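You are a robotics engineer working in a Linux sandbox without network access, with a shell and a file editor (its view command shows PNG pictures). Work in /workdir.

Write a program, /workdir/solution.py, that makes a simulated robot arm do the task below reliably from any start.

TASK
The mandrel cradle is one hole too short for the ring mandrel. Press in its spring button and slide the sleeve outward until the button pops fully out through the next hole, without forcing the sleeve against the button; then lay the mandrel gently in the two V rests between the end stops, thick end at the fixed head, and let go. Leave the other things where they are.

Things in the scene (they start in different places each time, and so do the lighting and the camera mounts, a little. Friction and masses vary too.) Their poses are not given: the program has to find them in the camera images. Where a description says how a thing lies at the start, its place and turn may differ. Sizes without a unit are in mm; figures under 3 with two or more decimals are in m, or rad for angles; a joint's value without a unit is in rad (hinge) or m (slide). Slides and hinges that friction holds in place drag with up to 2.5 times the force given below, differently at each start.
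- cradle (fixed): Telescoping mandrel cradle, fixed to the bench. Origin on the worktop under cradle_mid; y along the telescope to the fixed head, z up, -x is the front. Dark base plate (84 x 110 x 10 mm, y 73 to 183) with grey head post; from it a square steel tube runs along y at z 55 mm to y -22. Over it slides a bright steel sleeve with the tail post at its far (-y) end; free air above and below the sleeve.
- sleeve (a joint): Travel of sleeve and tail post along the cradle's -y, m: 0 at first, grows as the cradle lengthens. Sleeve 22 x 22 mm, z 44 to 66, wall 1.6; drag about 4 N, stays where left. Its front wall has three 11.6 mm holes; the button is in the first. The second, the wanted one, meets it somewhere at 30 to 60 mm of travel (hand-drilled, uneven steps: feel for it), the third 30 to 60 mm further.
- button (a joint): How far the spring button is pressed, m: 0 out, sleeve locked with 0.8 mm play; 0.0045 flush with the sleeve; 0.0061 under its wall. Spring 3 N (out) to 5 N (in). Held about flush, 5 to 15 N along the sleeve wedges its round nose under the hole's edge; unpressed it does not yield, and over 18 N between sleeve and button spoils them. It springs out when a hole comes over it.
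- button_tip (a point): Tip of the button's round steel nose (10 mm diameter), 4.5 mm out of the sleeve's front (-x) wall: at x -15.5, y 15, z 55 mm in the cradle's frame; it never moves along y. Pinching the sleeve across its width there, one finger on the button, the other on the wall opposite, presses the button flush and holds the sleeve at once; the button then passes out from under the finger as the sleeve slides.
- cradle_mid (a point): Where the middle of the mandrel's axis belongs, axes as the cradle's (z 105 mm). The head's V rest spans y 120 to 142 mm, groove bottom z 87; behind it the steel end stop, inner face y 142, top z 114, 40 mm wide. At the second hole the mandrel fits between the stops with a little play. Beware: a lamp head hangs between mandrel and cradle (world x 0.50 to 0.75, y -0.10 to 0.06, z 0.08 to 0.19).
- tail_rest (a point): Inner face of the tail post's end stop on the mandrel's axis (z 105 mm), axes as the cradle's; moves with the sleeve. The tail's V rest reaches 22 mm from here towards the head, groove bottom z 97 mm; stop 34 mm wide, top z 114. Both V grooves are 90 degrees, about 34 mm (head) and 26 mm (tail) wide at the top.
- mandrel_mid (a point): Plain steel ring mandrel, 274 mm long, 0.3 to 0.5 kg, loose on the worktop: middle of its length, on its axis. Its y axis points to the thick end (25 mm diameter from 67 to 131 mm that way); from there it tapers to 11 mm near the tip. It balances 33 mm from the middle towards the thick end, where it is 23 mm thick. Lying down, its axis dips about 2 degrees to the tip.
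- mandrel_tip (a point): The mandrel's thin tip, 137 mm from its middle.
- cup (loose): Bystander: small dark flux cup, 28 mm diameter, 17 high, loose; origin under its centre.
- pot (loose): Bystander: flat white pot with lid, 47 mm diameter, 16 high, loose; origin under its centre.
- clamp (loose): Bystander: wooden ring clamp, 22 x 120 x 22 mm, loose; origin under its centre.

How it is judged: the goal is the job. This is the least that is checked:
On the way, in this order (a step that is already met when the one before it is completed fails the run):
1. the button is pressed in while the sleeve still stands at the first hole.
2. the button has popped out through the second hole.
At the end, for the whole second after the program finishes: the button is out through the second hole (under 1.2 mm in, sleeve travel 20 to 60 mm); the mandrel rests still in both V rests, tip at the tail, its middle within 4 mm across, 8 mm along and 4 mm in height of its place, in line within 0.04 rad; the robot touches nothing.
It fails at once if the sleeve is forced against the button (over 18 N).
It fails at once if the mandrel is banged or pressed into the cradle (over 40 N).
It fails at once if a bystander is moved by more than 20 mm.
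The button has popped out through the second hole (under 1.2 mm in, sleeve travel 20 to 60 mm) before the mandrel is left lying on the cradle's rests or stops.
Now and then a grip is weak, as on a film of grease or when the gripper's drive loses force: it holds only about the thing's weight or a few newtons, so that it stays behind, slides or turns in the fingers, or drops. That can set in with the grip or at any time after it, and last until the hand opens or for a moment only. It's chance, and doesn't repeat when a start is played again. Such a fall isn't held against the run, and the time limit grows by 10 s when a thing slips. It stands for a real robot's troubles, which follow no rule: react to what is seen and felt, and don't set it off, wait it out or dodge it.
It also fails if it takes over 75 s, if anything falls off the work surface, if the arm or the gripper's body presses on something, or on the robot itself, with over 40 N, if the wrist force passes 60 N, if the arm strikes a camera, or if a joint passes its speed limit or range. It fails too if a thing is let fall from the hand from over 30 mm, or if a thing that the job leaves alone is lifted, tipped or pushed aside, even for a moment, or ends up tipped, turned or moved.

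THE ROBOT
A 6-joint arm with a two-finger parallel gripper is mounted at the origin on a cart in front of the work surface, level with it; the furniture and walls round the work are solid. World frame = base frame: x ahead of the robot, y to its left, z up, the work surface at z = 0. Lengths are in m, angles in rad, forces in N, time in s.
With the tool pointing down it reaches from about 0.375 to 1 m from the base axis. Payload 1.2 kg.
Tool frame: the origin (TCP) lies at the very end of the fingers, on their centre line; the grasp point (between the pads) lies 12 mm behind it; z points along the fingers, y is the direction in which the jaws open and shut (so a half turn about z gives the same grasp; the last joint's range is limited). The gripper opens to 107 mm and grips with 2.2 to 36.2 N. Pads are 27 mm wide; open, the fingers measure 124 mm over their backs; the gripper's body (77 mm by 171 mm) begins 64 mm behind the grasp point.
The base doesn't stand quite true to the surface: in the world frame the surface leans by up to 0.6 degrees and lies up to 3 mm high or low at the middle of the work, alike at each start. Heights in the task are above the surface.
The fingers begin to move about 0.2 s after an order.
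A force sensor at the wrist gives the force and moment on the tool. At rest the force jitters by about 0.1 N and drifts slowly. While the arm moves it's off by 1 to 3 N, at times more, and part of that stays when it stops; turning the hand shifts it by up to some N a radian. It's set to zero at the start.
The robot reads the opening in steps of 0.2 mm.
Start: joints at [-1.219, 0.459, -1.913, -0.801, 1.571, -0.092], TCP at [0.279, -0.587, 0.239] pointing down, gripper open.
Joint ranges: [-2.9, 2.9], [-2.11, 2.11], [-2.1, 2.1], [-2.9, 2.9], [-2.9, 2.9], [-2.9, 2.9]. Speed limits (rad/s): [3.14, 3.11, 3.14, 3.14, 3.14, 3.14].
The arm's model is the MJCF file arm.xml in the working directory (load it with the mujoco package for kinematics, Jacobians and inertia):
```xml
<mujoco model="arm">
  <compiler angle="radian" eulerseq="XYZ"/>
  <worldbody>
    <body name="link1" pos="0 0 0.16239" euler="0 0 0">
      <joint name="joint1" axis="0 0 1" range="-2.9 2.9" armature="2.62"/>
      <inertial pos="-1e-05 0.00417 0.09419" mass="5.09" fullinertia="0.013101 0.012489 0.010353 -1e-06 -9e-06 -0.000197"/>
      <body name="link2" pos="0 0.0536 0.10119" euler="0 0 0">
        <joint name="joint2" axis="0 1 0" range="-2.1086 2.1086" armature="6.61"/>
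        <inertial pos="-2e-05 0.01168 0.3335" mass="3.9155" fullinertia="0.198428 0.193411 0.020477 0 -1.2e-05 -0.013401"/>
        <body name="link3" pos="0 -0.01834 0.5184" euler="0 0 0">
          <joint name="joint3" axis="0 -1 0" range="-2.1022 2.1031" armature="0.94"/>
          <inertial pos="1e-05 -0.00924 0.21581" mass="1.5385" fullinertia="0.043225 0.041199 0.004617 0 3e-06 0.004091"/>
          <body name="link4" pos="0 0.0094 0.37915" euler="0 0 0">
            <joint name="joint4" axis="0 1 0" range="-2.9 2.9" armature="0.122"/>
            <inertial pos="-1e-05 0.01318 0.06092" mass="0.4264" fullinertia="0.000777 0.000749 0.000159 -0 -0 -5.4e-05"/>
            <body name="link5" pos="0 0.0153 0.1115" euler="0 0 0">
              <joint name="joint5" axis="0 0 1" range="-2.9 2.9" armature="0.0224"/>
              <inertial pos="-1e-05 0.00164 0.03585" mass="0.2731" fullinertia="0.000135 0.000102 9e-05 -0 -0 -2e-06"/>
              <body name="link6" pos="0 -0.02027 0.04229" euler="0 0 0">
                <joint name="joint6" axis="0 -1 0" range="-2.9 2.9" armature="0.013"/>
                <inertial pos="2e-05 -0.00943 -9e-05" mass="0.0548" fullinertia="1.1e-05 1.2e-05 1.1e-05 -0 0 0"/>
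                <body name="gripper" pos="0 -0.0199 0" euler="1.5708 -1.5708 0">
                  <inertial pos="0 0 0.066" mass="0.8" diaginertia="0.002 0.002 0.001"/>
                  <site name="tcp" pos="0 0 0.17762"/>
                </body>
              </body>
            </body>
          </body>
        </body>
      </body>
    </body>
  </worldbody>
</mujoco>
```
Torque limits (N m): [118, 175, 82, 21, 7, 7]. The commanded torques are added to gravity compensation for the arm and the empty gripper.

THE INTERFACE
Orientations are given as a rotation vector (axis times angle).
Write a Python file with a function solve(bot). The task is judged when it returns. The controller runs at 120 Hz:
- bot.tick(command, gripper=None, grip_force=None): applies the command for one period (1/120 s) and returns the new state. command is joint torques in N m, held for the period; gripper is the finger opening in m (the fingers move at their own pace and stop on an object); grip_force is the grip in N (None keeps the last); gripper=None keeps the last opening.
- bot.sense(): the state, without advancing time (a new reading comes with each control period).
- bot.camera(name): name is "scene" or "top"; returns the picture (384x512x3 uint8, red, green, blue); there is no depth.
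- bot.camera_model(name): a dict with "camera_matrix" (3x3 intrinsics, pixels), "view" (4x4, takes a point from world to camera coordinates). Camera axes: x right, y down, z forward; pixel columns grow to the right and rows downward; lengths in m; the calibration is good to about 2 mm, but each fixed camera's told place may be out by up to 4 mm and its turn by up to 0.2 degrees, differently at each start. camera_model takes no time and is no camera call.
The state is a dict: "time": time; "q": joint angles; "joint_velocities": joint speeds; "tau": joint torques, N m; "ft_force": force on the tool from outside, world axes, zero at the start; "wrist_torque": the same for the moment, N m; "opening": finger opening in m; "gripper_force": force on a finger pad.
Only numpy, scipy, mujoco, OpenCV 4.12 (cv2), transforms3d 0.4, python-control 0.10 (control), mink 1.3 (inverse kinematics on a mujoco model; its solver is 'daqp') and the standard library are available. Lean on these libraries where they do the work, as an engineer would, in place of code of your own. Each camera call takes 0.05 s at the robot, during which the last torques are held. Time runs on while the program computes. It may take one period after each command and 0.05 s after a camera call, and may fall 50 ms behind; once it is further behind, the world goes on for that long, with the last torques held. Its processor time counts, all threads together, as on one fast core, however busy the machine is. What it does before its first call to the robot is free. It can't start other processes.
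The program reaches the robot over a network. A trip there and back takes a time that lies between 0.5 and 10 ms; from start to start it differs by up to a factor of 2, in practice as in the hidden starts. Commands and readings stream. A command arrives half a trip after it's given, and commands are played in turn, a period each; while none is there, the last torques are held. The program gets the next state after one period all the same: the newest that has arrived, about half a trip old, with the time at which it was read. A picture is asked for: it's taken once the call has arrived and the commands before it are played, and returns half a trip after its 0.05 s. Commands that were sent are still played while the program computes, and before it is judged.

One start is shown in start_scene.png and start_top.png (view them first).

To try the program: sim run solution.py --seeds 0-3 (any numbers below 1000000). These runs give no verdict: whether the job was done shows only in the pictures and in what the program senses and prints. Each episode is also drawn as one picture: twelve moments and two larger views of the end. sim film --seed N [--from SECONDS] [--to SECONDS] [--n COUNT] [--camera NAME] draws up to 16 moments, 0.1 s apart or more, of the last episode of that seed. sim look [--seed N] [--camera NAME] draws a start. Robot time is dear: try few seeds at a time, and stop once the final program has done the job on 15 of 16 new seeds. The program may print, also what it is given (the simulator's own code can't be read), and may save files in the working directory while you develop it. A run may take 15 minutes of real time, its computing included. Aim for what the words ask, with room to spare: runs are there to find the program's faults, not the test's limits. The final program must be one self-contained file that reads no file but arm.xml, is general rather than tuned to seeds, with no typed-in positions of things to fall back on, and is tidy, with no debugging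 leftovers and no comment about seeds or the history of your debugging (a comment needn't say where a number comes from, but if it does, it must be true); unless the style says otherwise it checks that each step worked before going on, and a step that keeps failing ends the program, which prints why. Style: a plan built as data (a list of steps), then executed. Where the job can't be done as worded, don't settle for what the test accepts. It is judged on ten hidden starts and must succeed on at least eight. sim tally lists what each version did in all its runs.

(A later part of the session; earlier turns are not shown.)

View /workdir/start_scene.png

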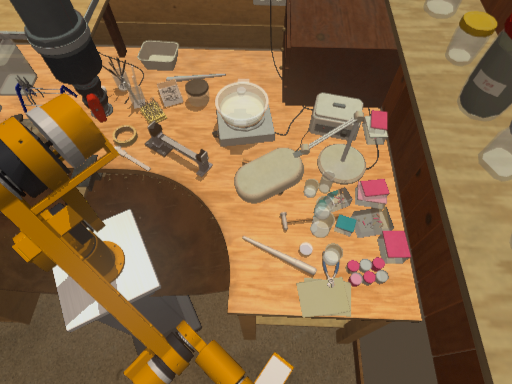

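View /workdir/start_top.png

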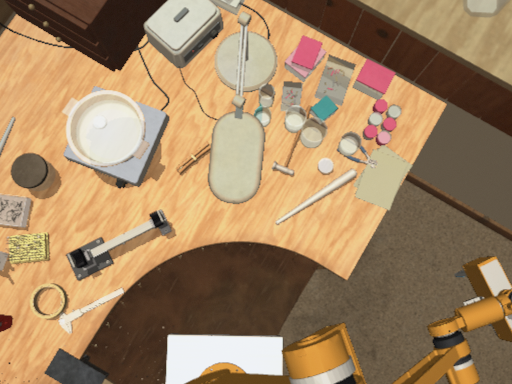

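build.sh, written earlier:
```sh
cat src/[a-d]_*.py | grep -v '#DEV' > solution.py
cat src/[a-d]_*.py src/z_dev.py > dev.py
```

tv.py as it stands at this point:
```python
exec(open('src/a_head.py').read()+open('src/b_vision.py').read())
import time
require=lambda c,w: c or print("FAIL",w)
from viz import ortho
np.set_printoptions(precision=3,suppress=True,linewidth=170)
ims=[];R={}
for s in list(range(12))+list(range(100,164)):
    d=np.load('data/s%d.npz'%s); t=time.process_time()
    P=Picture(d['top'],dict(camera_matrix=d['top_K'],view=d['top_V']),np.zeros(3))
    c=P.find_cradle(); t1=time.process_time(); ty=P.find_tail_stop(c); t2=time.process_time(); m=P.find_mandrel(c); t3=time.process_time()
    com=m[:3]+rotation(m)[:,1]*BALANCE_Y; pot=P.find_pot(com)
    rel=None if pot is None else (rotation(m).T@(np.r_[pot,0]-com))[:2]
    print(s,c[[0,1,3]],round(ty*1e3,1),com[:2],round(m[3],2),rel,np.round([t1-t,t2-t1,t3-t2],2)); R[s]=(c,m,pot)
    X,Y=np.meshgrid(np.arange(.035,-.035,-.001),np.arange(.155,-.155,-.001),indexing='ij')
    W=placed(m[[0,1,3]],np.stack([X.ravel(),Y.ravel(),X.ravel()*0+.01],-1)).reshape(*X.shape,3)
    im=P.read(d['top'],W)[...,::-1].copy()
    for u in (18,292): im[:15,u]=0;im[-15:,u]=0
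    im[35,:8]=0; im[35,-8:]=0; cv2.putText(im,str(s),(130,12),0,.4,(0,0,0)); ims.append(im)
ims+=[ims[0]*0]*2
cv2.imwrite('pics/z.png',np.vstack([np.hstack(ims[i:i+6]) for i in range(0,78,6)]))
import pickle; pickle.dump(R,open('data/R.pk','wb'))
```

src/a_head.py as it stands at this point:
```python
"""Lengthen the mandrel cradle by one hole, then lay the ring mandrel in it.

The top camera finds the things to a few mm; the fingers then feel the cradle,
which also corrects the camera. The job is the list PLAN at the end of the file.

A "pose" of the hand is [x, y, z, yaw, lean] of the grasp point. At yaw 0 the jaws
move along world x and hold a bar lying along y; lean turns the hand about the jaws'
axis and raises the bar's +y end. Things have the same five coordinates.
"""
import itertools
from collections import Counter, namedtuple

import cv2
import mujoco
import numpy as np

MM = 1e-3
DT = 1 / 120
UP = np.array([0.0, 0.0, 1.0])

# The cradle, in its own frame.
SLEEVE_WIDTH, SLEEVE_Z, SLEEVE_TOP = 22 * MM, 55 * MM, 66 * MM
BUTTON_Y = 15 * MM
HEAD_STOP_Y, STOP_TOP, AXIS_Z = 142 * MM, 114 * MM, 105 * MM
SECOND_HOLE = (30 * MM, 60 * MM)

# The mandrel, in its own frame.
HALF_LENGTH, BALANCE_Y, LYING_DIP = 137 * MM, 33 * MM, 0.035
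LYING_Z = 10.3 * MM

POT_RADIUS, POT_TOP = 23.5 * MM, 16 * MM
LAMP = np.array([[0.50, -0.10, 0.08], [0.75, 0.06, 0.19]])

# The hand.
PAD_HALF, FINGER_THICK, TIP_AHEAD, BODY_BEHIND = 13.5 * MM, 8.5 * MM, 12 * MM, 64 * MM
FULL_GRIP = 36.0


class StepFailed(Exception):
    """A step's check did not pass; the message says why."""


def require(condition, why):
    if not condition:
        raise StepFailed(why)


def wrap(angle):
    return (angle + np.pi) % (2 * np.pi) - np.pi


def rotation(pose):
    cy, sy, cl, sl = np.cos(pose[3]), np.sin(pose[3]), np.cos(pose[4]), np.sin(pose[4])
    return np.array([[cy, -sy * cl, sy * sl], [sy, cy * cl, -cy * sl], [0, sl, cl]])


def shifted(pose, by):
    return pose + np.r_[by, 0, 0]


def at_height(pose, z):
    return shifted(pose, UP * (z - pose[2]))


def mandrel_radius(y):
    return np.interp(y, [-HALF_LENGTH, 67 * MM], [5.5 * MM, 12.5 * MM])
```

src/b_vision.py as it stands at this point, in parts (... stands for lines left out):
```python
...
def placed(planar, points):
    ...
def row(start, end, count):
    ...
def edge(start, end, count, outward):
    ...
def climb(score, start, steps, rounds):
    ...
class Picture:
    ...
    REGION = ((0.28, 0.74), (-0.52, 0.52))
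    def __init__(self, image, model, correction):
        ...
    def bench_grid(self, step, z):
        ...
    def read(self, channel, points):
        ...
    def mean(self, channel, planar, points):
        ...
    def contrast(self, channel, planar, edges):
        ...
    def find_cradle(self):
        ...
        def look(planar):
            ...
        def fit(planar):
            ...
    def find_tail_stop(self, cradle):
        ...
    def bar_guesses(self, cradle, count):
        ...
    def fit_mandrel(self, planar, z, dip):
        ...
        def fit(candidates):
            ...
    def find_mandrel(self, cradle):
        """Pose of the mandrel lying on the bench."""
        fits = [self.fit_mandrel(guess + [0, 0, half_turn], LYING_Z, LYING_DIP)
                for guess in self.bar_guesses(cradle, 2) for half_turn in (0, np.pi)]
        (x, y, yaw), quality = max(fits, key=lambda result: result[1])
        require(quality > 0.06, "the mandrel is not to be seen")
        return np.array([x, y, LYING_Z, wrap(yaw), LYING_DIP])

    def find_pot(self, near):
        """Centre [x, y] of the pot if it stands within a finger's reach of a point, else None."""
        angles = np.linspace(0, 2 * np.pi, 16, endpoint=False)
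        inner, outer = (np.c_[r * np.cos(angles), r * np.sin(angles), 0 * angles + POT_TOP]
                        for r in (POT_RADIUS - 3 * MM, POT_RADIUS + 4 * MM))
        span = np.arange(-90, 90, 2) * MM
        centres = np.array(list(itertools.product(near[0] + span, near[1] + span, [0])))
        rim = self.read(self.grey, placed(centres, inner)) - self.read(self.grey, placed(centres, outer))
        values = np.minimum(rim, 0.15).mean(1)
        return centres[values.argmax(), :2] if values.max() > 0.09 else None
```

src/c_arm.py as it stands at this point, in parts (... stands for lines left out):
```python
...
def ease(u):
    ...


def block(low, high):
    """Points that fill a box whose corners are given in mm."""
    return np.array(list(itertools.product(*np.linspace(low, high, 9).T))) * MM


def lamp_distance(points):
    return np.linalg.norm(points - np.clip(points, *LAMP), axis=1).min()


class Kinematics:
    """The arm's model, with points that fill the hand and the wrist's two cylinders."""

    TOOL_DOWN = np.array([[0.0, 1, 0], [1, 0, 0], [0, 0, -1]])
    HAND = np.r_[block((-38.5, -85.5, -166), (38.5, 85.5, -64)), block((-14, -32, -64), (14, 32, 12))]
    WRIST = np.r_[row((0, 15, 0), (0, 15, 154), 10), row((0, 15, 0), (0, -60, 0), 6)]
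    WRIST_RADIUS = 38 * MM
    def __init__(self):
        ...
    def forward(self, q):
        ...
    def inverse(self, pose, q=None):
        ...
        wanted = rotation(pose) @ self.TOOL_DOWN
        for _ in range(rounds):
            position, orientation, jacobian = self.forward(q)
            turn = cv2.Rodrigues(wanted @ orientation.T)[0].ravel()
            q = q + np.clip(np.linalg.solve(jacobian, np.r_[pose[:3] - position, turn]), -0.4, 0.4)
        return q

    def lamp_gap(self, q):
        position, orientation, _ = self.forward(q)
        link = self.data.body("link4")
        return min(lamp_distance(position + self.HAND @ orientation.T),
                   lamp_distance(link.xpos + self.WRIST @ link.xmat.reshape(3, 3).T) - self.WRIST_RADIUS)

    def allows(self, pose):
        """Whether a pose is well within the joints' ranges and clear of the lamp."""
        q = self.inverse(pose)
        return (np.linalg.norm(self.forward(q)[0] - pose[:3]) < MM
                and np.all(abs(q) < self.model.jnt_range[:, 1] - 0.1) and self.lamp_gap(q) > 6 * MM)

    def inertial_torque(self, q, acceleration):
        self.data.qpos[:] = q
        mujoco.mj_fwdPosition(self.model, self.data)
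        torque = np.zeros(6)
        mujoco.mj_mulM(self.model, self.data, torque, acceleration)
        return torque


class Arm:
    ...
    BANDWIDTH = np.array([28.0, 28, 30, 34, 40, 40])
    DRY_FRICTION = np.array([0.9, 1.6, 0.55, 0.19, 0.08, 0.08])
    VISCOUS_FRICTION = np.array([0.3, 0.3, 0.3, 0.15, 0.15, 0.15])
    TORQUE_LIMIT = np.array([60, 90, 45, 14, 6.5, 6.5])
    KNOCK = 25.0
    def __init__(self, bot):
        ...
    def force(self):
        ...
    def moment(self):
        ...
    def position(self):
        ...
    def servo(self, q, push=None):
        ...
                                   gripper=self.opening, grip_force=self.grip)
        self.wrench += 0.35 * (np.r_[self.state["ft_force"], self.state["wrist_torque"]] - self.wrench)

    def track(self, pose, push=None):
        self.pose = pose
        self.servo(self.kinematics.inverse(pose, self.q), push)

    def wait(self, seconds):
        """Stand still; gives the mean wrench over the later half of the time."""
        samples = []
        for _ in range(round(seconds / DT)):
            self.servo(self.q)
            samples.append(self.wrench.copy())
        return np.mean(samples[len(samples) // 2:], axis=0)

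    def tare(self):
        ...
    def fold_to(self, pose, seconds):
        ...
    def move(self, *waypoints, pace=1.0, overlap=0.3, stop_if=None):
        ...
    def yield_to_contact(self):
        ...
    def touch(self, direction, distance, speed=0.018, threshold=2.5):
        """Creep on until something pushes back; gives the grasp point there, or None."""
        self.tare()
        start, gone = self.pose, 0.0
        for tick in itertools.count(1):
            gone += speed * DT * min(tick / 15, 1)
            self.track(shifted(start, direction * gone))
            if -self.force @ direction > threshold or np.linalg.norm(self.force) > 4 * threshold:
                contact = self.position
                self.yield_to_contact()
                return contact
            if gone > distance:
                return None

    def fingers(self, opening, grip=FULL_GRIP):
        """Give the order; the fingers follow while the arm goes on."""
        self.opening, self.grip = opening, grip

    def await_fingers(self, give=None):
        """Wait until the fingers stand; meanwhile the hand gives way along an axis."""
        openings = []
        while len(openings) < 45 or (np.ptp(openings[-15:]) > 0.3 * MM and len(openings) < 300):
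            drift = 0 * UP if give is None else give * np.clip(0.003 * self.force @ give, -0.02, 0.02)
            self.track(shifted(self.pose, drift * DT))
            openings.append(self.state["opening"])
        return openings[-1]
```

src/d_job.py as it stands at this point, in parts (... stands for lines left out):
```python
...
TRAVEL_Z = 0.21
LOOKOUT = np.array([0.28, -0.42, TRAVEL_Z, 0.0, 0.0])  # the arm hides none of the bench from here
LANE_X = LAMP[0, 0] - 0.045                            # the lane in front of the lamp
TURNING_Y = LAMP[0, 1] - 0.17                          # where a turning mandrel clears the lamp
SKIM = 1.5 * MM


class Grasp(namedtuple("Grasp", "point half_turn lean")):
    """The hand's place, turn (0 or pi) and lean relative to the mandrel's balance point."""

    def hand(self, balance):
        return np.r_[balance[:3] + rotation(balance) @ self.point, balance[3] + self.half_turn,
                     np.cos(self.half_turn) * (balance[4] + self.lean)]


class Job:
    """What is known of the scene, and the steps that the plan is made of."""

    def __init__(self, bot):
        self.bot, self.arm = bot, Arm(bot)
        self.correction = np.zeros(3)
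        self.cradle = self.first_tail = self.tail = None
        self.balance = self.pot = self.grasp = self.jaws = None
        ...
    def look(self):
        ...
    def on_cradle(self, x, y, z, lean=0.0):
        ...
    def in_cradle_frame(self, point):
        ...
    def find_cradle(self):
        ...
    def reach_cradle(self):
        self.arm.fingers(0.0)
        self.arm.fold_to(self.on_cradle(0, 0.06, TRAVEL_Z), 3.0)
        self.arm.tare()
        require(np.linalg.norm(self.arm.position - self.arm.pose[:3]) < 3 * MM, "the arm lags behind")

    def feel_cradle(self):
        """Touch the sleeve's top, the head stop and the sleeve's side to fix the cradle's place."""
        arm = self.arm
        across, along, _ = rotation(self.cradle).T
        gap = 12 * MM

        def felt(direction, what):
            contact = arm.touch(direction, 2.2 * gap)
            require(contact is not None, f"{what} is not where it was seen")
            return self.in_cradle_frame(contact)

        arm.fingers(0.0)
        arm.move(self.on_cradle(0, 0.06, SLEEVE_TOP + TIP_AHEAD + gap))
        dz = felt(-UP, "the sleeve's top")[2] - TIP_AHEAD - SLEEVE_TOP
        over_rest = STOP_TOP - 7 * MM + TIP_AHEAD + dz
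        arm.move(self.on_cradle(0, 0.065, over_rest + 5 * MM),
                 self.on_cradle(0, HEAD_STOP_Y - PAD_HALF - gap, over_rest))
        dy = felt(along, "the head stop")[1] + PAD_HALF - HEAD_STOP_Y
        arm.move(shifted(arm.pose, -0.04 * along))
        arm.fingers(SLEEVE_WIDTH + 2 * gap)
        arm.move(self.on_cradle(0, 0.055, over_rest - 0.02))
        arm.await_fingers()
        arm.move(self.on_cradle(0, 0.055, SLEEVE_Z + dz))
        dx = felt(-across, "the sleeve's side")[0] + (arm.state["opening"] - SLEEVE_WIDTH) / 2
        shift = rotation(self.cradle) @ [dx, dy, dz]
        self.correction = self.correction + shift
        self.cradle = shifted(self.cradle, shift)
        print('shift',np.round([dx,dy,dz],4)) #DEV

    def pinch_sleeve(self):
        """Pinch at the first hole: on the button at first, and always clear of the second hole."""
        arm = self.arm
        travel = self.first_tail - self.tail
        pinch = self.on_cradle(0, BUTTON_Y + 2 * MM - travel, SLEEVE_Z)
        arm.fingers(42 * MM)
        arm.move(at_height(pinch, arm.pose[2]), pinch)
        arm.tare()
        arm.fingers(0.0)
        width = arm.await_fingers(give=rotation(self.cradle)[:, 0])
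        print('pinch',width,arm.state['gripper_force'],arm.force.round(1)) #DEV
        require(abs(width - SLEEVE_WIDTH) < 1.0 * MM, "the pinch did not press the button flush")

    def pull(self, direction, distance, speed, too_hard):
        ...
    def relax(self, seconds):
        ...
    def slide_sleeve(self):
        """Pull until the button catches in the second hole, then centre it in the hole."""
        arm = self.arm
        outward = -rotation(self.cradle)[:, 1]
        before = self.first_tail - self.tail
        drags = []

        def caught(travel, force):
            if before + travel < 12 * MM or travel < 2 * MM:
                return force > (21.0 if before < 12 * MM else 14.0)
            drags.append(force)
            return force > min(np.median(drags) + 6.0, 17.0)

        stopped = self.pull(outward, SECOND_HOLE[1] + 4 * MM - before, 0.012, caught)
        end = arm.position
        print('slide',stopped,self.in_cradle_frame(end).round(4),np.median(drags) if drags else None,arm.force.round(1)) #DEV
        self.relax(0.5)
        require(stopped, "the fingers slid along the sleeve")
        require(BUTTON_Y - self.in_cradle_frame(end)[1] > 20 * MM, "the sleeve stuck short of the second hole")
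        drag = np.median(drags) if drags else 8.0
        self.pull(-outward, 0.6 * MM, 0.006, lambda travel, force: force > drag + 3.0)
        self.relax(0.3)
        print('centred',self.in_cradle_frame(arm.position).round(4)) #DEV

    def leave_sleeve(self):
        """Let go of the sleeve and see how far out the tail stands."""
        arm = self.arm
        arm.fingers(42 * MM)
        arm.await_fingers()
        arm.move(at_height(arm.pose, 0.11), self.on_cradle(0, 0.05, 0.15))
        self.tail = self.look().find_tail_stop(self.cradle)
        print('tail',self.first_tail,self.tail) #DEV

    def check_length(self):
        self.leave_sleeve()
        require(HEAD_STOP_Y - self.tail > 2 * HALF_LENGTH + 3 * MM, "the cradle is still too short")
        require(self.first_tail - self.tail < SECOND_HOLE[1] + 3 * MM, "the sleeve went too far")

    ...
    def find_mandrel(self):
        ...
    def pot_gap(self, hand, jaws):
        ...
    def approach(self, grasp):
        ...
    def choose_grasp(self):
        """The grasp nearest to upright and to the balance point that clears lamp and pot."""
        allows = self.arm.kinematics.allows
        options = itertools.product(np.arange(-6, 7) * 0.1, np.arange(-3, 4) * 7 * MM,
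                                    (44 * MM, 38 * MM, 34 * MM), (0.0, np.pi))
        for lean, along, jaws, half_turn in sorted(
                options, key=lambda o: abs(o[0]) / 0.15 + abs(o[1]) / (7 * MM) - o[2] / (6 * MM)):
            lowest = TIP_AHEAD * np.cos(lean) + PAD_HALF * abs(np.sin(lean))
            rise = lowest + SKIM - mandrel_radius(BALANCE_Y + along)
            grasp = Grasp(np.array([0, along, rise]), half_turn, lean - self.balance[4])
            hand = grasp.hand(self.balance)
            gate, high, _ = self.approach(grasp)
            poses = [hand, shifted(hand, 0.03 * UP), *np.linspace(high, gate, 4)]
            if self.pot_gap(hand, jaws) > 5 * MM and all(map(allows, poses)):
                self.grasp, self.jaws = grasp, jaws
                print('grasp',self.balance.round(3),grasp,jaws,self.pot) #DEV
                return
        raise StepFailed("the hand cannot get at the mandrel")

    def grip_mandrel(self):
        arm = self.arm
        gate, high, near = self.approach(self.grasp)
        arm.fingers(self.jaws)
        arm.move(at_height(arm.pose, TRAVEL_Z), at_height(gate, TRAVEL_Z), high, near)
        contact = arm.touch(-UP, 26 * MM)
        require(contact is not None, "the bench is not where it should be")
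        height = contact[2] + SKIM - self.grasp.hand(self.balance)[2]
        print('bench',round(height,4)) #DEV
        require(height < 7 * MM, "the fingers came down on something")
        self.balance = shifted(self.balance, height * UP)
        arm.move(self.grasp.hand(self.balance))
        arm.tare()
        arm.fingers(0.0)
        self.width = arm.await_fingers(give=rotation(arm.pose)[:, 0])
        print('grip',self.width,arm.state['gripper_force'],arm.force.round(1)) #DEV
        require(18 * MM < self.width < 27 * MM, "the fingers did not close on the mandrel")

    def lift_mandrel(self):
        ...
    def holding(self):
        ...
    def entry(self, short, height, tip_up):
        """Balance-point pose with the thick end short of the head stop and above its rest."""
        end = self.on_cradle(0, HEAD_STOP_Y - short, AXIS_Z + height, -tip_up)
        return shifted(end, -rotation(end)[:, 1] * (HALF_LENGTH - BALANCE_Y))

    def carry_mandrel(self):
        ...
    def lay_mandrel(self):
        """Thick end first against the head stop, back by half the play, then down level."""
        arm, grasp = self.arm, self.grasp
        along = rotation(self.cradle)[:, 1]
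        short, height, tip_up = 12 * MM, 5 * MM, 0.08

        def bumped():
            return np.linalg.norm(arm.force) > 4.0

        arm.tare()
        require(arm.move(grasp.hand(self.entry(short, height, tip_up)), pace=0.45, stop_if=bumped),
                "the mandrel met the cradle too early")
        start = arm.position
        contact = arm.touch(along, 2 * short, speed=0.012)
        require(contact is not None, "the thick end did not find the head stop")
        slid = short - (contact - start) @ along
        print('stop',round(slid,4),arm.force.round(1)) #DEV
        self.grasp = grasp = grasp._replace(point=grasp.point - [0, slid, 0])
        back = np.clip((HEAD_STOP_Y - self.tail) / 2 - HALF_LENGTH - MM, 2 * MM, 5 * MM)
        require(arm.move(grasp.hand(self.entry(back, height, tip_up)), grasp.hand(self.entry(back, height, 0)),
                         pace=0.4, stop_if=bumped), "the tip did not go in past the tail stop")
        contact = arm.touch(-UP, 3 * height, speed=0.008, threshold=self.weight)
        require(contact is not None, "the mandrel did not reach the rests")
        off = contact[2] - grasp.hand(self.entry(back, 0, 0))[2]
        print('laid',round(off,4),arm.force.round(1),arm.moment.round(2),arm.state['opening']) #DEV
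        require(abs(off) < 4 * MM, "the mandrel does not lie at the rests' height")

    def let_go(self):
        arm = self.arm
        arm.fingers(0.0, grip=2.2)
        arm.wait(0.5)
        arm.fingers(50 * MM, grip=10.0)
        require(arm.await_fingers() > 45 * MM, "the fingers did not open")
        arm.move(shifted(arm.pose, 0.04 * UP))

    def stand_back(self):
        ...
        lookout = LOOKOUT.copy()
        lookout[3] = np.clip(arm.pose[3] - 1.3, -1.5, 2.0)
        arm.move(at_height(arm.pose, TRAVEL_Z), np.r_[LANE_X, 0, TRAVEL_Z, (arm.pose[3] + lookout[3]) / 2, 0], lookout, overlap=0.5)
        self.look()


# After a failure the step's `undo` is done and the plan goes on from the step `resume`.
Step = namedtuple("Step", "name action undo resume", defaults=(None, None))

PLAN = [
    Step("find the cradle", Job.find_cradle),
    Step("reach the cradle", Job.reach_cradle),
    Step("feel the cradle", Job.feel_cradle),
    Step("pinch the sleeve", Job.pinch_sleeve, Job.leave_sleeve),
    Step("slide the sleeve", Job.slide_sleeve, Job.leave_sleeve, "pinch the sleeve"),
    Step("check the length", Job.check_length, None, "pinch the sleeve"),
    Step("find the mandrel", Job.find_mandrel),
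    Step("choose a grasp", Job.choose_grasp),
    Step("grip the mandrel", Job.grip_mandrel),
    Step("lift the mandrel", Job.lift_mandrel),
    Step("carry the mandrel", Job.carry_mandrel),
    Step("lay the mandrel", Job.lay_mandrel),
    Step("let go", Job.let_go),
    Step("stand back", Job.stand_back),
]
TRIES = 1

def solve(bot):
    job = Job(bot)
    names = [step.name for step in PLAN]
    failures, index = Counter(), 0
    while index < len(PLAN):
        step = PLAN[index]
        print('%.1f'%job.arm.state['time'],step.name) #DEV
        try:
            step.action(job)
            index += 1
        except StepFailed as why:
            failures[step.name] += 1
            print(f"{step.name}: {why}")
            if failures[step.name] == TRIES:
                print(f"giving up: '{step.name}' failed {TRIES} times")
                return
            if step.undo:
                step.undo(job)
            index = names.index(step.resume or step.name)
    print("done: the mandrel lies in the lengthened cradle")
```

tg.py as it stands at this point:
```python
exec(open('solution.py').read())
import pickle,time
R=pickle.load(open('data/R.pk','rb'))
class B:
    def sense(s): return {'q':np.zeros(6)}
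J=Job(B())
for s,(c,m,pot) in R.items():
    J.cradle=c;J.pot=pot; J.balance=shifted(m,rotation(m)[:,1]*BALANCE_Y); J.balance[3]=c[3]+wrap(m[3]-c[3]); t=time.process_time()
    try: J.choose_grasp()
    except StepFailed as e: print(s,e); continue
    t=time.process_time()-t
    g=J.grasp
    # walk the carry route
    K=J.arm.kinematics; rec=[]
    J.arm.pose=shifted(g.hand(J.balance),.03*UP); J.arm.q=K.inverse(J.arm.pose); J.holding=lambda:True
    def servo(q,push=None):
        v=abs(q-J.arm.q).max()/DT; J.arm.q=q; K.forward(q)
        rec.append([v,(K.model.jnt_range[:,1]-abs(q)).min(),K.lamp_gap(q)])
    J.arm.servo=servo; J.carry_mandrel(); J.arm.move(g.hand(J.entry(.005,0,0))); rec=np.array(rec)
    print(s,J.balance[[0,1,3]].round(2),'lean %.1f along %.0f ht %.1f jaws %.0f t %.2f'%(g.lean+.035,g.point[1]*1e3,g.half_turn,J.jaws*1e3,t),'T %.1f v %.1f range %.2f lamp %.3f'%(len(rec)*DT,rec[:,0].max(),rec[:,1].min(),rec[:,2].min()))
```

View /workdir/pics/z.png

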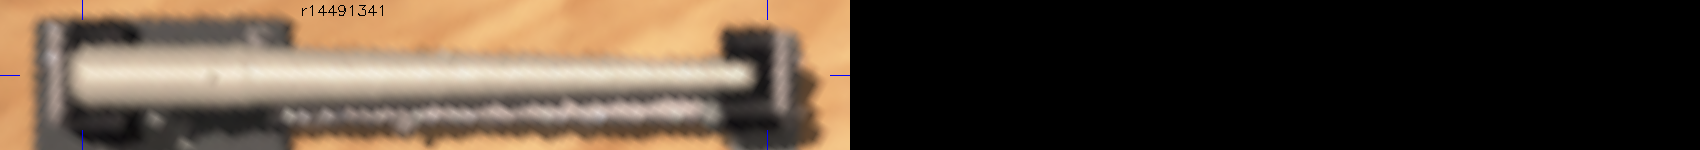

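```bash
cd /workdir; python - <<'E'
s=open('src/a_head.py').read()
s=s.replace('''SECOND_HOLE = (30 * MM, 60 * MM)
''','''MOST_TRAVEL = 60 * MM
CRADLE_SOLIDS = np.array([[[-42, 73, 0], [42, 183, 10]], [[-11, -150, 44], [11, 120, 66]],
                          [[-22, 108, 0], [22, 150, 114]], [[-20, -152, 0], [20, -112, 114]]]) * MM
''')
open('src/a_head.py','w').write(s)

s=open('src/b_vision.py').read()
a=s.index('    def find_pot')
s=s[:a]+'''    def rests_covered(self, cradle, tail):
        """Whether something bright lies in the head's and in the tail's black V rest."""
        planar, z = cradle[[0, 1, 3]], cradle[2] * UP
        covered = []
        for y, flank in ((127, 16), (tail / MM + 16, 11)):
            axis = row((0, y - 3, 110), (0, y + 3, 110), 3) + z
            flanks = row((-flank, y, 106), (flank, y, 106), 2) + z
            darkest = self.read(self.light, placed(planar, flanks)).min()
            covered.append(self.mean(self.light, planar, axis)[0] - darkest > 0.15)
        return covered

    def find_pots(self, near):
        """Points [x, y] round a place at which a pale disc of the pot's size stands."""
        angles = np.linspace(0, 2 * np.pi, 16, endpoint=False)
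        inner, outer = (np.c_[r * np.cos(angles), r * np.sin(angles), 0 * angles + POT_TOP]
                        for r in (POT_RADIUS - 3 * MM, POT_RADIUS + 4 * MM))
        span = np.arange(-200, 200, 2.5) * MM
        x, y = np.meshgrid(near[0] + span, near[1] + span)
        centres = np.c_[x.ravel(), y.ravel(), 0 * x.ravel()]
        rim = self.read(self.grey, placed(centres, inner)) - self.read(self.grey, placed(centres, outer))
        values = np.minimum(rim, 0.15).mean(1).reshape(x.shape)
        count, labels = cv2.connectedComponents((values > 0.1).astype(np.uint8))
        return np.array([centres[labels.ravel() == label, :2].mean(0)
                         for label in range(1, count)]).reshape(-1, 2)


'''
open('src/b_vision.py','w').write(s)

s=open('src/c_arm.py').read()
s=s.replace('''def lamp_distance(points):
    return np.linalg.norm(points - np.clip(points, *LAMP), axis=1).min()
''','''def box_distance(points, box):
    return np.linalg.norm(points - np.clip(points, *box), axis=1).min()
''')
a=s.index('    def lamp_gap'); b=s.index('    def inertial_torque')
s=s[:a]+'''    def clearance(self, q, cradle):
        """The least distance of hand and wrist from lamp and cradle."""
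        position, orientation, _ = self.forward(q)
        link = self.data.body("link4")
        hand = position + self.HAND @ orientation.T
        wrist = link.xpos + self.WRIST @ link.xmat.reshape(3, 3).T
        by_cradle = (hand - cradle[:3]) @ rotation(cradle)
        return min(box_distance(hand, LAMP), box_distance(wrist, LAMP) - self.WRIST_RADIUS,
                   *(box_distance(by_cradle, solid) for solid in CRADLE_SOLIDS))

    def allows(self, pose, cradle):
        """Whether a pose is within the joints' ranges and clear of lamp and cradle."""
        q = self.inverse(pose)
        return (np.linalg.norm(self.forward(q)[0] - pose[:3]) < MM
                and np.all(abs(q) < self.model.jnt_range[:, 1] - 0.15)
                and self.clearance(q, cradle) > 6 * MM)

'''+s[b:]
s=s.replace('''    def wait(self, seconds):''','''    def glide(self, velocity, push=None):
        """One period at a velocity, smoothed so that force feedback doesn't shake the arm."""
        present = self.kinematics.forward(self.q)[2][:3] @ self.speed
        self.track(shifted(self.pose, (present + 0.25 * (velocity - present)) * DT), push)

    def wait(self, seconds):''')
a=s.index('        self.tare()\n        start, gone'); b=s.index('    def fingers')
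s=s[:a]+'''        self.tare()
        for _ in range(round(distance / speed / DT)):
            self.glide(speed * direction)
            if -self.force @ direction > threshold or np.linalg.norm(self.force) > 4 * threshold:
                contact = self.position
                self.yield_to_contact()
                return contact
        return None

    def relax(self, seconds):
        """Give way until the hand puts no force on what it holds."""
        for _ in range(round(seconds / DT)):
            self.glide(np.clip(0.0015 * self.force, -0.02, 0.02))

'''+s[b:]
s=s.replace('''            drift = 0 * UP if give is None else give * np.clip(0.003 * self.force @ give, -0.02, 0.02)
            self.track(shifted(self.pose, drift * DT))
''','''            self.glide(give * np.clip(0.0015 * self.force @ give, -0.02, 0.02))
''').replace("def await_fingers(self, give=None):","def await_fingers(self, give=0 * UP):").replace("len(openings) < 45 or","len(openings) < 50 or")
open('src/c_arm.py','w').write(s)
E
cat > src/d_job.py <<'E'
# ---------------------------------------------------------------- the job

TRAVEL_Z = LAMP[1, 2] + 0.025  # the fingertips pass over the lamp
LANE_X = LAMP[0, 0] - 0.045    # the mandrel passes in front of the lamp
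TURNING_Y = LAMP[0, 1] - 0.17  # the mandrel can be turned beside the lamp
LOOKOUT = (0.28, -0.42)        # from here the arm hides none of the bench
SKIM, LIFT = 1.5 * MM, 38 * MM
SHORT, HOVER, TIP_UP = 15 * MM, 5 * MM, 0.08  # how the thick end enters the head's rest


class Grasp(namedtuple("Grasp", "point half_turn lean")):
    """The hand's place, turn (0 or pi) and lean relative to the mandrel's balance point."""

    def hand(self, balance):
        return np.r_[balance[:3] + rotation(balance) @ self.point, balance[3] + self.half_turn,
                     np.cos(self.half_turn) * (balance[4] + self.lean)]

    def balance(self, hand):
        turned = np.r_[0, 0, 0, hand[3] - self.half_turn, np.cos(self.half_turn) * hand[4] - self.lean]
        return shifted(turned, hand[:3] - rotation(turned) @ self.point)


class Job:
    """What is known of the scene, and the steps that the plan is made of."""

    def __init__(self, bot):
        self.bot, self.arm = bot, Arm(bot)
        self.correction = np.zeros(3)  # felt minus seen
        self.slope = np.zeros(2)       # of the bench
        self.cradle = self.first_tail = self.tail = self.pulled = None
        self.balance = self.on_rests = self.pots = None
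        self.grasp = self.jaws = self.width = self.weight = None

    def look(self):
        self.arm.wait(0.1)
        return Picture(self.bot.camera("top"), self.bot.camera_model("top"), self.correction)

    def stand_back(self):
        pose = self.arm.pose
        self.arm.move(at_height(pose, TRAVEL_Z), np.r_[LOOKOUT, TRAVEL_Z, np.clip(pose[3], -1.8, 2.4), 0],
                      pace=1.15, overlap=0.4)

    def bench_lean(self, yaw):
        return self.slope @ [-np.sin(yaw), np.cos(yaw)]

    def on_cradle(self, x, y, z, lean=0.0):
        lean += self.bench_lean(self.cradle[3])
        place = self.cradle[:3] + rotation(self.cradle) @ [x, y, z]
        return np.r_[place + UP * y * self.bench_lean(self.cradle[3]), self.cradle[3], lean]

    def in_cradle_frame(self, point):
        return (point - self.cradle[:3]) @ rotation(self.cradle)

    # The cradle

    def find_cradle(self):
        picture = self.look()
        self.cradle = picture.find_cradle()
        self.first_tail = self.tail = picture.find_tail_stop(self.cradle)

    def reach_cradle(self):
        self.arm.fingers(0.0)
        self.arm.fold_to(self.on_cradle(0, 0.04, TRAVEL_Z), 3.0)
        self.arm.tare()
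        require(np.linalg.norm(self.arm.position - self.arm.pose[:3]) < 3 * MM, "the arm lags behind")

    def feel_cradle(self):
        """Touch the sleeve's top, the head stop and the sleeve's side to fix the cradle's place."""
        arm = self.arm
        across, along, _ = rotation(self.cradle).T
        gap = 13 * MM

        def felt(direction, what):
            contact = arm.touch(direction, 2.2 * gap)
            require(contact is not None, f"{what} is not where it was seen")
            return self.in_cradle_frame(contact)

        arm.fingers(0.0)
        arm.move(self.on_cradle(0, 0.02, SLEEVE_TOP + TIP_AHEAD + 8 * MM))
        dz = felt(-UP, "the sleeve's top")[2] - TIP_AHEAD - SLEEVE_TOP
        over_rest = STOP_TOP - 7 * MM + TIP_AHEAD + dz
        arm.move(self.on_cradle(0, 0.03, over_rest), self.on_cradle(0, HEAD_STOP_Y - PAD_HALF - gap, over_rest))
        dy = felt(along, "the head stop")[1] + PAD_HALF - HEAD_STOP_Y
        arm.move(shifted(arm.pose, -0.01 * along))
        arm.fingers(SLEEVE_WIDTH + 2 * gap)
        arm.move(self.on_cradle(0, 0.055, over_rest - 0.01))
        arm.await_fingers()
        arm.move(self.on_cradle(0, 0.055, SLEEVE_Z + dz))
        dx = felt(-across, "the sleeve's side")[0] + (arm.state["opening"] - SLEEVE_WIDTH) / 2
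        shift = rotation(self.cradle) @ [dx, dy, dz]
        self.correction = self.correction + shift
        self.cradle = shifted(self.cradle, shift)
        print('shift',np.round([dx,dy,dz],4)) #DEV

    def rise_from_cradle(self):
        self.arm.move(at_height(self.arm.pose, 0.15), pace=0.7)

    def pinch_sleeve(self):
        """Pinch at the first hole: on the button at first, and always clear of the second hole."""
        arm = self.arm
        pinch = self.on_cradle(0, BUTTON_Y + 2 * MM - (self.first_tail - self.tail), SLEEVE_Z)
        arm.fingers(42 * MM)
        arm.move(at_height(pinch, arm.pose[2]), pinch)
        arm.tare()
        arm.fingers(0.0)
        self.width = arm.await_fingers(give=rotation(self.cradle)[:, 0])
        print('pinch',round(self.width,4),round(arm.state['gripper_force'],1),arm.force.round(1)) #DEV
        require(abs(self.width - SLEEVE_WIDTH) < 1.0 * MM, "the pinch did not press the button flush")

    def slide_sleeve(self):
        """Pull until the button catches in the second hole, then centre it in the hole."""
        arm = self.arm
        outward = -rotation(self.cradle)[:, 1]
        before, start = self.first_tail - self.tail, arm.position
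        drags, brace, caught = [], 0.0, False
        peak=0 #DEV
        for _ in range(round(8 / DT)):
            self.pulled, force = (arm.position - start) @ outward, -arm.force @ outward
            travel = before + self.pulled
            if travel < 6 * MM:
                limit = 19.5  # drag and the wedging of the button's nose
                peak=max(peak,force) #DEV
            elif len(drags) < 20:
                limit = 15.0
            else:
                limit = min(np.quantile(drags, 0.7) + 6.0, 17.0)
            if travel > 8 * MM and self.pulled > 2 * MM:
                drags.append(force)
            caught = force > limit
            if caught or travel > MOST_TRAVEL + 4 * MM or not self.gripping():
                break
            brace += 0.3 * (0.5 * force - brace)
            sideways = np.clip(0.0008 * (arm.force + force * outward), -0.005, 0.005)
            arm.glide(0.012 * outward + sideways, push=brace * outward)
        end = arm.position
        print('slide',caught,round(travel,4),'peak',round(peak,1),'drag',np.median(drags).round(1) if drags else None,round(force,1)) #DEV
        arm.relax(0.5)
        require(caught, "the fingers lost their hold on the sleeve")
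        require(travel > 20 * MM, "the sleeve stuck short of the second hole")
        for _ in range(round(1 / DT)):
            if (end - arm.position) @ outward > 0.6 * MM or arm.force @ outward > 14.0:
                break
            arm.glide(-0.006 * outward)
        arm.relax(0.4)
        print('centred',round((end - arm.position) @ outward,4)) #DEV

    def leave_sleeve(self):
        """Let go of the sleeve and see how far out the tail stands."""
        arm = self.arm
        arm.fingers(42 * MM)
        arm.await_fingers()
        arm.move(at_height(arm.pose, 0.11), self.on_cradle(0, 0.06, 0.15))
        try:
            self.tail = self.look().find_tail_stop(self.cradle)
        except StepFailed:
            self.stand_back()
            self.tail = self.look().find_tail_stop(self.cradle)
        print('tail',round(self.first_tail,4),round(self.tail,4)) #DEV

    def check_length(self):
        before = self.tail
        self.leave_sleeve()
        require(abs(before - self.tail - self.pulled) < 5 * MM, "the sleeve did not keep up with the hand")
        require(HEAD_STOP_Y - self.tail > 2 * HALF_LENGTH + 2 * MM, "the cradle is still too short")

    # The mandrel

    def entry(self, short, height, tip_up):
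        """Balance-point pose with the thick end short of the head stop and above its rest."""
        end = self.on_cradle(0, HEAD_STOP_Y - short, AXIS_Z + height, -tip_up)
        return shifted(end, -rotation(end)[:, 1] * (HALF_LENGTH - BALANCE_Y))

    def seat(self, height=0.0, tip_up=0.0):
        """Balance-point pose with the play shared between the two stops."""
        half_play = (HEAD_STOP_Y - self.tail) / 2 - HALF_LENGTH
        return self.entry(np.clip(half_play, 2 * MM, 5 * MM), height, tip_up)

    def right_of_lamp(self):
        return self.balance[1] < LAMP[:, 1].mean()

    def find_mandrel(self):
        picture = self.look()
        self.on_rests = any(picture.rests_covered(self.cradle, self.tail)) and self.grasp is not None
        if self.on_rests:
            self.balance, self.pots = self.seat(2 * MM), np.zeros((0, 2))
            return
        mandrel = picture.find_mandrel(self.cradle)
        bench = self.cradle[2] + self.slope @ (mandrel[:2] - self.cradle[:2])
        self.balance = shifted(mandrel, rotation(mandrel)[:, 1] * BALANCE_Y + UP * bench)
        self.balance[3] = self.cradle[3] + wrap(mandrel[3] - self.cradle[3])
        self.pots = picture.find_pots(self.balance)

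    def pot_gap(self, pose, half_width, half_length):
        """The nearest pot's distance from a rectangle on the bench."""
        local = abs((self.pots - pose[:2]) @ rotation(pose * [0, 0, 0, 1, 0])[:2, :2])
        beyond = np.maximum(local - [half_width, half_length], 0)
        return np.linalg.norm(beyond, axis=1).min(initial=1.0) - POT_RADIUS

    def approach(self, grasp):
        """Poses well above the grasp, on the fingers' line to it, and just above it."""
        near = shifted(grasp.hand(self.balance), 14 * MM * UP)
        line = rotation(near)[:, 2]
        gate = shifted(near, line * (TRAVEL_Z - near[2]) / line[2])
        if self.right_of_lamp():
            gate = np.array([LANE_X, TURNING_Y, TRAVEL_Z, near[3], 0])
        return gate, shifted(near, 0.045 * line), near

    def choose_grasp(self):
        """The grasp nearest to upright and to the balance point that clears lamp, cradle and pot."""
        allows = self.arm.kinematics.allows
        options = itertools.product(np.arange(-5, 6) * 0.1, np.arange(-7, 8) * 8 * MM, (0.0, np.pi))
        for lean, along, half_turn in sorted(options, key=lambda o: (o[0] / 0.25) ** 2 + abs(o[1]) / 0.008):
            lowest = TIP_AHEAD * np.cos(lean) + PAD_HALF * abs(np.sin(lean))
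            rise = lowest + SKIM - mandrel_radius(BALANCE_Y + along)
            grasp = Grasp(np.array([0, along, rise]), half_turn, lean - self.balance[4])
            hand = grasp.hand(self.balance)
            reach = PAD_HALF + 0.04 * abs(lean)
            openings = [jaws for jaws in (44 * MM, 40 * MM, 36 * MM)
                        if self.pot_gap(hand, jaws / 2 + FINGER_THICK, reach) > 6 * MM]
            gate, high, _ = self.approach(grasp)
            poses = [hand, shifted(hand, LIFT * UP), *np.linspace(high, gate, 4)]
            if openings and all(allows(pose, self.cradle) for pose in poses):
                self.grasp, self.jaws = grasp, openings[0]
                print('grasp',self.balance.round(3),round(lean,1),round(along,3),half_turn>1,self.jaws,self.pots.round(3).tolist()) #DEV
                return
        raise StepFailed("the hand cannot get at the mandrel")

    def feel_bench(self):
        """Set the mandrel's height, and the bench's slope, by touching the bench beside it."""
        contact = self.arm.touch(-UP, 26 * MM)
        require(contact is not None, "the bench is not where it should be")
        higher = contact[2] + SKIM - self.grasp.hand(self.balance)[2]
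        print('bench',round(higher,4)) #DEV
        require(higher < 9 * MM, "the fingers came down on something")
        self.balance = shifted(self.balance, higher * UP)
        span = self.balance[:2] - self.cradle[:2]
        if span @ span > 0.3 ** 2:
            self.slope = self.slope + span * higher / (span @ span)
        lean = self.bench_lean(self.balance[3])
        self.balance[4] += lean
        self.grasp = self.grasp._replace(lean=self.grasp.lean - lean)

    def grip_mandrel(self):
        arm = self.arm
        arm.fingers(self.jaws)
        arm.move(at_height(arm.pose, TRAVEL_Z), *self.approach(self.grasp))
        if not self.on_rests:
            self.feel_bench()
        arm.move(self.grasp.hand(self.balance))
        arm.tare()
        arm.fingers(0.0)
        self.width = arm.await_fingers(give=rotation(arm.pose)[:, 0])
        print('grip',round(self.width,4),round(arm.state['gripper_force'],1),arm.force.round(1)) #DEV
        expected = 2 * mandrel_radius(BALANCE_Y + self.grasp.point[1])
        require(abs(self.width - expected) < 4 * MM, "the fingers did not close on the mandrel")
        require(self.gripping(), "the grip is weak")

    def in_hand(self):
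        return self.arm.state["opening"] > 10 * MM

    def gripping(self):
        state = self.arm.state
        return abs(state["opening"] - self.width) < 0.9 * MM and state["gripper_force"] > FULL_GRIP / 2

    def lift_mandrel(self):
        arm = self.arm
        lifted = arm.move(shifted(arm.pose, LIFT * UP), pace=0.55, stop_if=lambda: not self.gripping())
        load = arm.wait(0.25) - arm.zero
        self.weight = np.clip(-load[2], 3.0, 5.0)
        print('lift',load.round(2),round(arm.state['opening'],4),round(arm.state['gripper_force'],1)) #DEV
        require(lifted and self.gripping() and -load[2] > 2.0, "the mandrel slipped as it was lifted")

    def turn_mandrel(self):
        """Bring it parallel to the lane: low over the open bench, or else high over everything."""
        if self.on_rests:
            return
        low = self.balance[2] + LIFT
        if self.right_of_lamp():
            route = [np.array([LANE_X, TURNING_Y, low, yaw, 0]) for yaw in (self.balance[3], 0)]
        else:
            route = [at_height(self.balance, TRAVEL_Z), at_height(self.entry(SHORT, 0, 0), TRAVEL_Z)]
        require(self.arm.move(*map(self.grasp.hand, route), pace=0.9, stop_if=lambda: not self.gripping()),
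                "the mandrel slipped as it was turned")

    def carry_mandrel(self):
        """Along the lane, just high enough for the hand's body to pass over the lamp."""
        high = LAMP[1, 2] - 0.035 + 0.05 * abs(self.grasp.lean)
        over = at_height(self.entry(SHORT, 0, 0), high)
        lane = [np.array([LANE_X, y, high, 0, 0]) for y in (TURNING_Y + 0.04, max(over[1], LAMP[1, 1] + 0.17))]
        route = lane + [over] if self.right_of_lamp() else [over]
        self.arm.move(*map(self.grasp.hand, route), pace=0.85, stop_if=lambda: not self.in_hand())
        require(self.in_hand(), "the mandrel fell on the way")

    def lower(self, floor):
        """Lower until the weight is borne; once an end lands, a light grip lets the other follow."""
        arm = self.arm
        while arm.pose[2] > floor and arm.force[2] < self.weight:
            if arm.force[2] > 0.4 * self.weight:
                arm.fingers(0.0, grip=10.0)
            speed = np.clip(2 * (arm.pose[2] - floor - 0.012), 0.008, 0.03)
            arm.glide(-speed * UP + np.clip(0.001 * arm.force, -0.004, 0.004) * [1, 1, 0])
        borne = arm.force[2] >= self.weight
        arm.yield_to_contact()
        return borne

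    def lay_mandrel(self):
        """Thick end first against the head stop, back by half the play, then down level."""
        arm = self.arm
        along = rotation(self.cradle)[:, 1]

        def bumped():
            return np.linalg.norm(arm.force) > 3.5

        arm.tare()
        require(arm.move(self.grasp.hand(self.entry(SHORT, HOVER, TIP_UP)), pace=0.4, stop_if=bumped),
                "the mandrel met the cradle too early")
        start = arm.position
        contact = arm.touch(along, 2 * SHORT, speed=0.012)
        require(contact is not None, "the thick end did not find the head stop")
        longer = SHORT - (contact - start) @ along
        print('stop',round(longer,4),arm.force.round(1)) #DEV
        self.grasp = grasp = self.grasp._replace(point=self.grasp.point - [0, longer, 0])
        arm.move(grasp.hand(self.seat(HOVER, TIP_UP)), pace=0.6)
        require(arm.move(grasp.hand(self.seat(HOVER)), pace=0.35, stop_if=bumped),
                "the tip did not go in past the tail stop")
        seated = grasp.hand(self.seat())[2]
        borne = self.lower(seated - 5 * MM)
        print('laid',borne,round(arm.position[2]-seated,4),arm.force.round(1),arm.moment.round(2),round(arm.state['opening'],4)) #DEV
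        require(borne and abs(arm.position[2] - seated) < 3 * MM, "the mandrel does not lie at the rests' height")

    def let_go(self):
        arm = self.arm
        arm.fingers(0.0, grip=2.2)
        arm.wait(0.3)
        arm.fingers(self.jaws, grip=2.2)
        require(arm.await_fingers() > self.jaws - 3 * MM, "the fingers did not open")
        arm.move(shifted(arm.pose, 0.02 * UP), shifted(arm.pose, 0.02 * UP + 0.04 * rotation(arm.pose)[:, 2]))

    def check_mandrel(self):
        self.stand_back()
        covered = self.look().rests_covered(self.cradle, self.tail)
        require(all(covered), "the mandrel is not seen in both rests")

    def set_down(self):
        """After a slip: put down what is still in the hand, let go and make room to look."""
        arm = self.arm
        if self.in_hand() and arm.state["gripper_force"] > 0.5:
            here = self.grasp.balance(arm.pose)
            if np.linalg.norm(here[:2] - self.seat()[:2]) < 0.05:
                self.lower(self.grasp.hand(self.seat())[2] - 5 * MM)
            else:
                middle = shifted(here, -rotation(here)[:, 1] * BALANCE_Y)
                if self.pot_gap(middle, 0.035, HALF_LENGTH) < 0 or not self.right_of_lamp():
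                    arm.move(self.grasp.hand(at_height(self.balance, here[2])))
                if arm.pose[2] > self.grasp.hand(self.balance)[2] + 5 * MM:
                    arm.tare()
                    self.lower(self.grasp.hand(self.balance)[2] - 3 * MM)
        self.let_go()
        if self.right_of_lamp() and arm.pose[1] < TURNING_Y + 0.25:
            arm.move(self.approach(self.grasp)[0])
        self.stand_back()


# After a step fails, its `undo` is done and the plan goes on from the step named `resume`.
Step = namedtuple("Step", "name action undo resume", defaults=(None, None))

PLAN = [
    Step("find the cradle", Job.find_cradle),
    Step("reach the cradle", Job.reach_cradle),
    Step("feel the cradle", Job.feel_cradle, Job.rise_from_cradle),
    Step("pinch the sleeve", Job.pinch_sleeve, Job.leave_sleeve),
    Step("slide the sleeve", Job.slide_sleeve, Job.leave_sleeve, "pinch the sleeve"),
    Step("check the length", Job.check_length, None, "pinch the sleeve"),
    Step("find the mandrel", Job.find_mandrel, Job.stand_back),
    Step("choose a grasp", Job.choose_grasp, Job.stand_back, "find the mandrel"),
    Step("grip the mandrel", Job.grip_mandrel, Job.set_down, "find the mandrel"),
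    Step("lift the mandrel", Job.lift_mandrel, Job.set_down, "find the mandrel"),
    Step("turn the mandrel", Job.turn_mandrel, Job.set_down, "find the mandrel"),
    Step("carry the mandrel", Job.carry_mandrel, Job.set_down, "find the mandrel"),
    Step("lay the mandrel", Job.lay_mandrel, Job.set_down, "find the mandrel"),
    Step("let go", Job.let_go),
    Step("check the mandrel", Job.check_mandrel, None, "find the mandrel"),
]
TRIES = 3


def solve(bot):
    job = Job(bot)
    names = [step.name for step in PLAN]
    failures, index = Counter(), 0
    while index < len(PLAN):
        step = PLAN[index]
        print('%.1f'%job.arm.state['time'],step.name,end=': ') #DEV
        try:
            step.action(job)
            index += 1
        except StepFailed as why:
            print(f"'{step.name}' failed: {why}")
            failures[step.name] += 1
            try:
                if step.undo:
                    step.undo(job)
                require(failures[step.name] < TRIES, f"'{step.name}' failed {TRIES} times")
            except StepFailed as final:
                print(f"giving up: {final}")
                return
            index = names.index(step.resume or step.name)
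    print("done: the mandrel lies in the lengthened cradle")
E
sh build.sh
python - <<'E'
s=open('tv.py').read()
s=s.replace("pot=P.find_pot(com)","pot=P.find_pots(com); cv=P.rests_covered(c,ty)").replace("rel=None if pot is None else (rotation(m).T@(np.r_[pot,0]-com))[:2]","rel=(pot.round(2).tolist(),'COVERED' if any(cv) else '')")
open('tv.py','w').write(s)
s=open('tg.py').read()
s=s.replace("J.pot=pot","J.pots=pot; J.tail=-.141; J.on_rests=False").replace("J.holding=lambda:True","J.gripping=J.in_hand=lambda:True").replace("K.lamp_gap(q)","K.clearance(q,c)").replace("J.carry_mandrel();","J.turn_mandrel(); J.carry_mandrel();").replace(".03*UP","LIFT*UP")
open('tg.py','w').write(s)
E
python tv.py | grep -E "FAIL|COVERED|\[\],"; python tg.py | awk '!/lean 0.0 along 0 .*lamp 0.0[1-9]/'
```

```text
0 [ 0.54 -0.11  3.41] lean -0.2 along 40 ht 0.0 jaws 44 t 0.09 T 7.8 v 1.9 range 0.30 lamp 0.007
2 [ 0.54 -0.32  3.37] lean 0.0 along -24 ht 0.0 jaws 36 t 0.01 T 7.5 v 1.7 range 0.42 lamp 0.013
4 [ 0.49 -0.16  0.44] lean 0.3 along 0 ht 0.0 jaws 44 t 0.02 T 4.8 v 1.2 range 0.31 lamp 0.010
5 [ 0.47 -0.12 -0.04] lean 0.3 along -8 ht 0.0 jaws 44 t 0.03 T 4.8 v 1.2 range 0.30 lamp 0.010
100 [ 0.48 -0.12  0.41] lean 0.3 along -40 ht 0.0 jaws 44 t 0.13 T 4.7 v 1.1 range 0.26 lamp 0.008
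102 [ 0.5  -0.16  0.53] lean 0.2 along -16 ht 0.0 jaws 44 t 0.04 T 4.9 v 1.3 range 0.36 lamp 0.007
104 [ 0.5  -0.14  0.13] lean 0.3 along 0 ht 0.0 jaws 44 t 0.02 T 4.7 v 1.1 range 0.31 lamp 0.007
108 [ 0.55 -0.14  3.42] lean -0.3 along 8 ht 0.0 jaws 44 t 0.02 T 8.1 v 1.9 range 0.19 lamp 0.008
112 [ 0.49 -0.13 -0.14] lean 0.2 along 0 ht 0.0 jaws 44 t 0.01 T 4.6 v 1.1 range 0.38 lamp 0.011
114 [ 0.49 -0.13  0.22] lean 0.3 along -8 ht 0.0 jaws 44 t 0.03 T 4.7 v 1.3 range 0.30 lamp 0.007
122 [ 0.5  -0.17  0.46] lean 0.3 along 0 ht 0.0 jaws 44 t 0.02 T 4.6 v 1.2 range 0.31 lamp 0.011
129 [ 0.52 -0.15  0.47] lean 0.3 along -8 ht 0.0 jaws 44 t 0.03 T 5.1 v 1.5 range 0.30 lamp 0.007
133 [ 0.46 -0.14  0.13] lean 0.3 along 0 ht 0.0 jaws 44 t 0.02 T 4.7 v 1.4 range 0.31 lamp 0.011
135 [ 0.49 -0.15  0.43] lean 0.3 along -8 ht 0.0 jaws 44 t 0.03 T 4.9 v 1.4 range 0.30 lamp 0.007
139 [ 0.48 -0.16  0.43] lean 0.1 along -8 ht 0.0 jaws 44 t 0.01 T 4.5 v 1.2 range 0.43 lamp 0.007
156 [ 0.47 -0.11 -0.24] lean 0.3 along -8 ht 0.0 jaws 44 t 0.03 T 4.6 v 1.3 range 0.30 lamp 0.009
```

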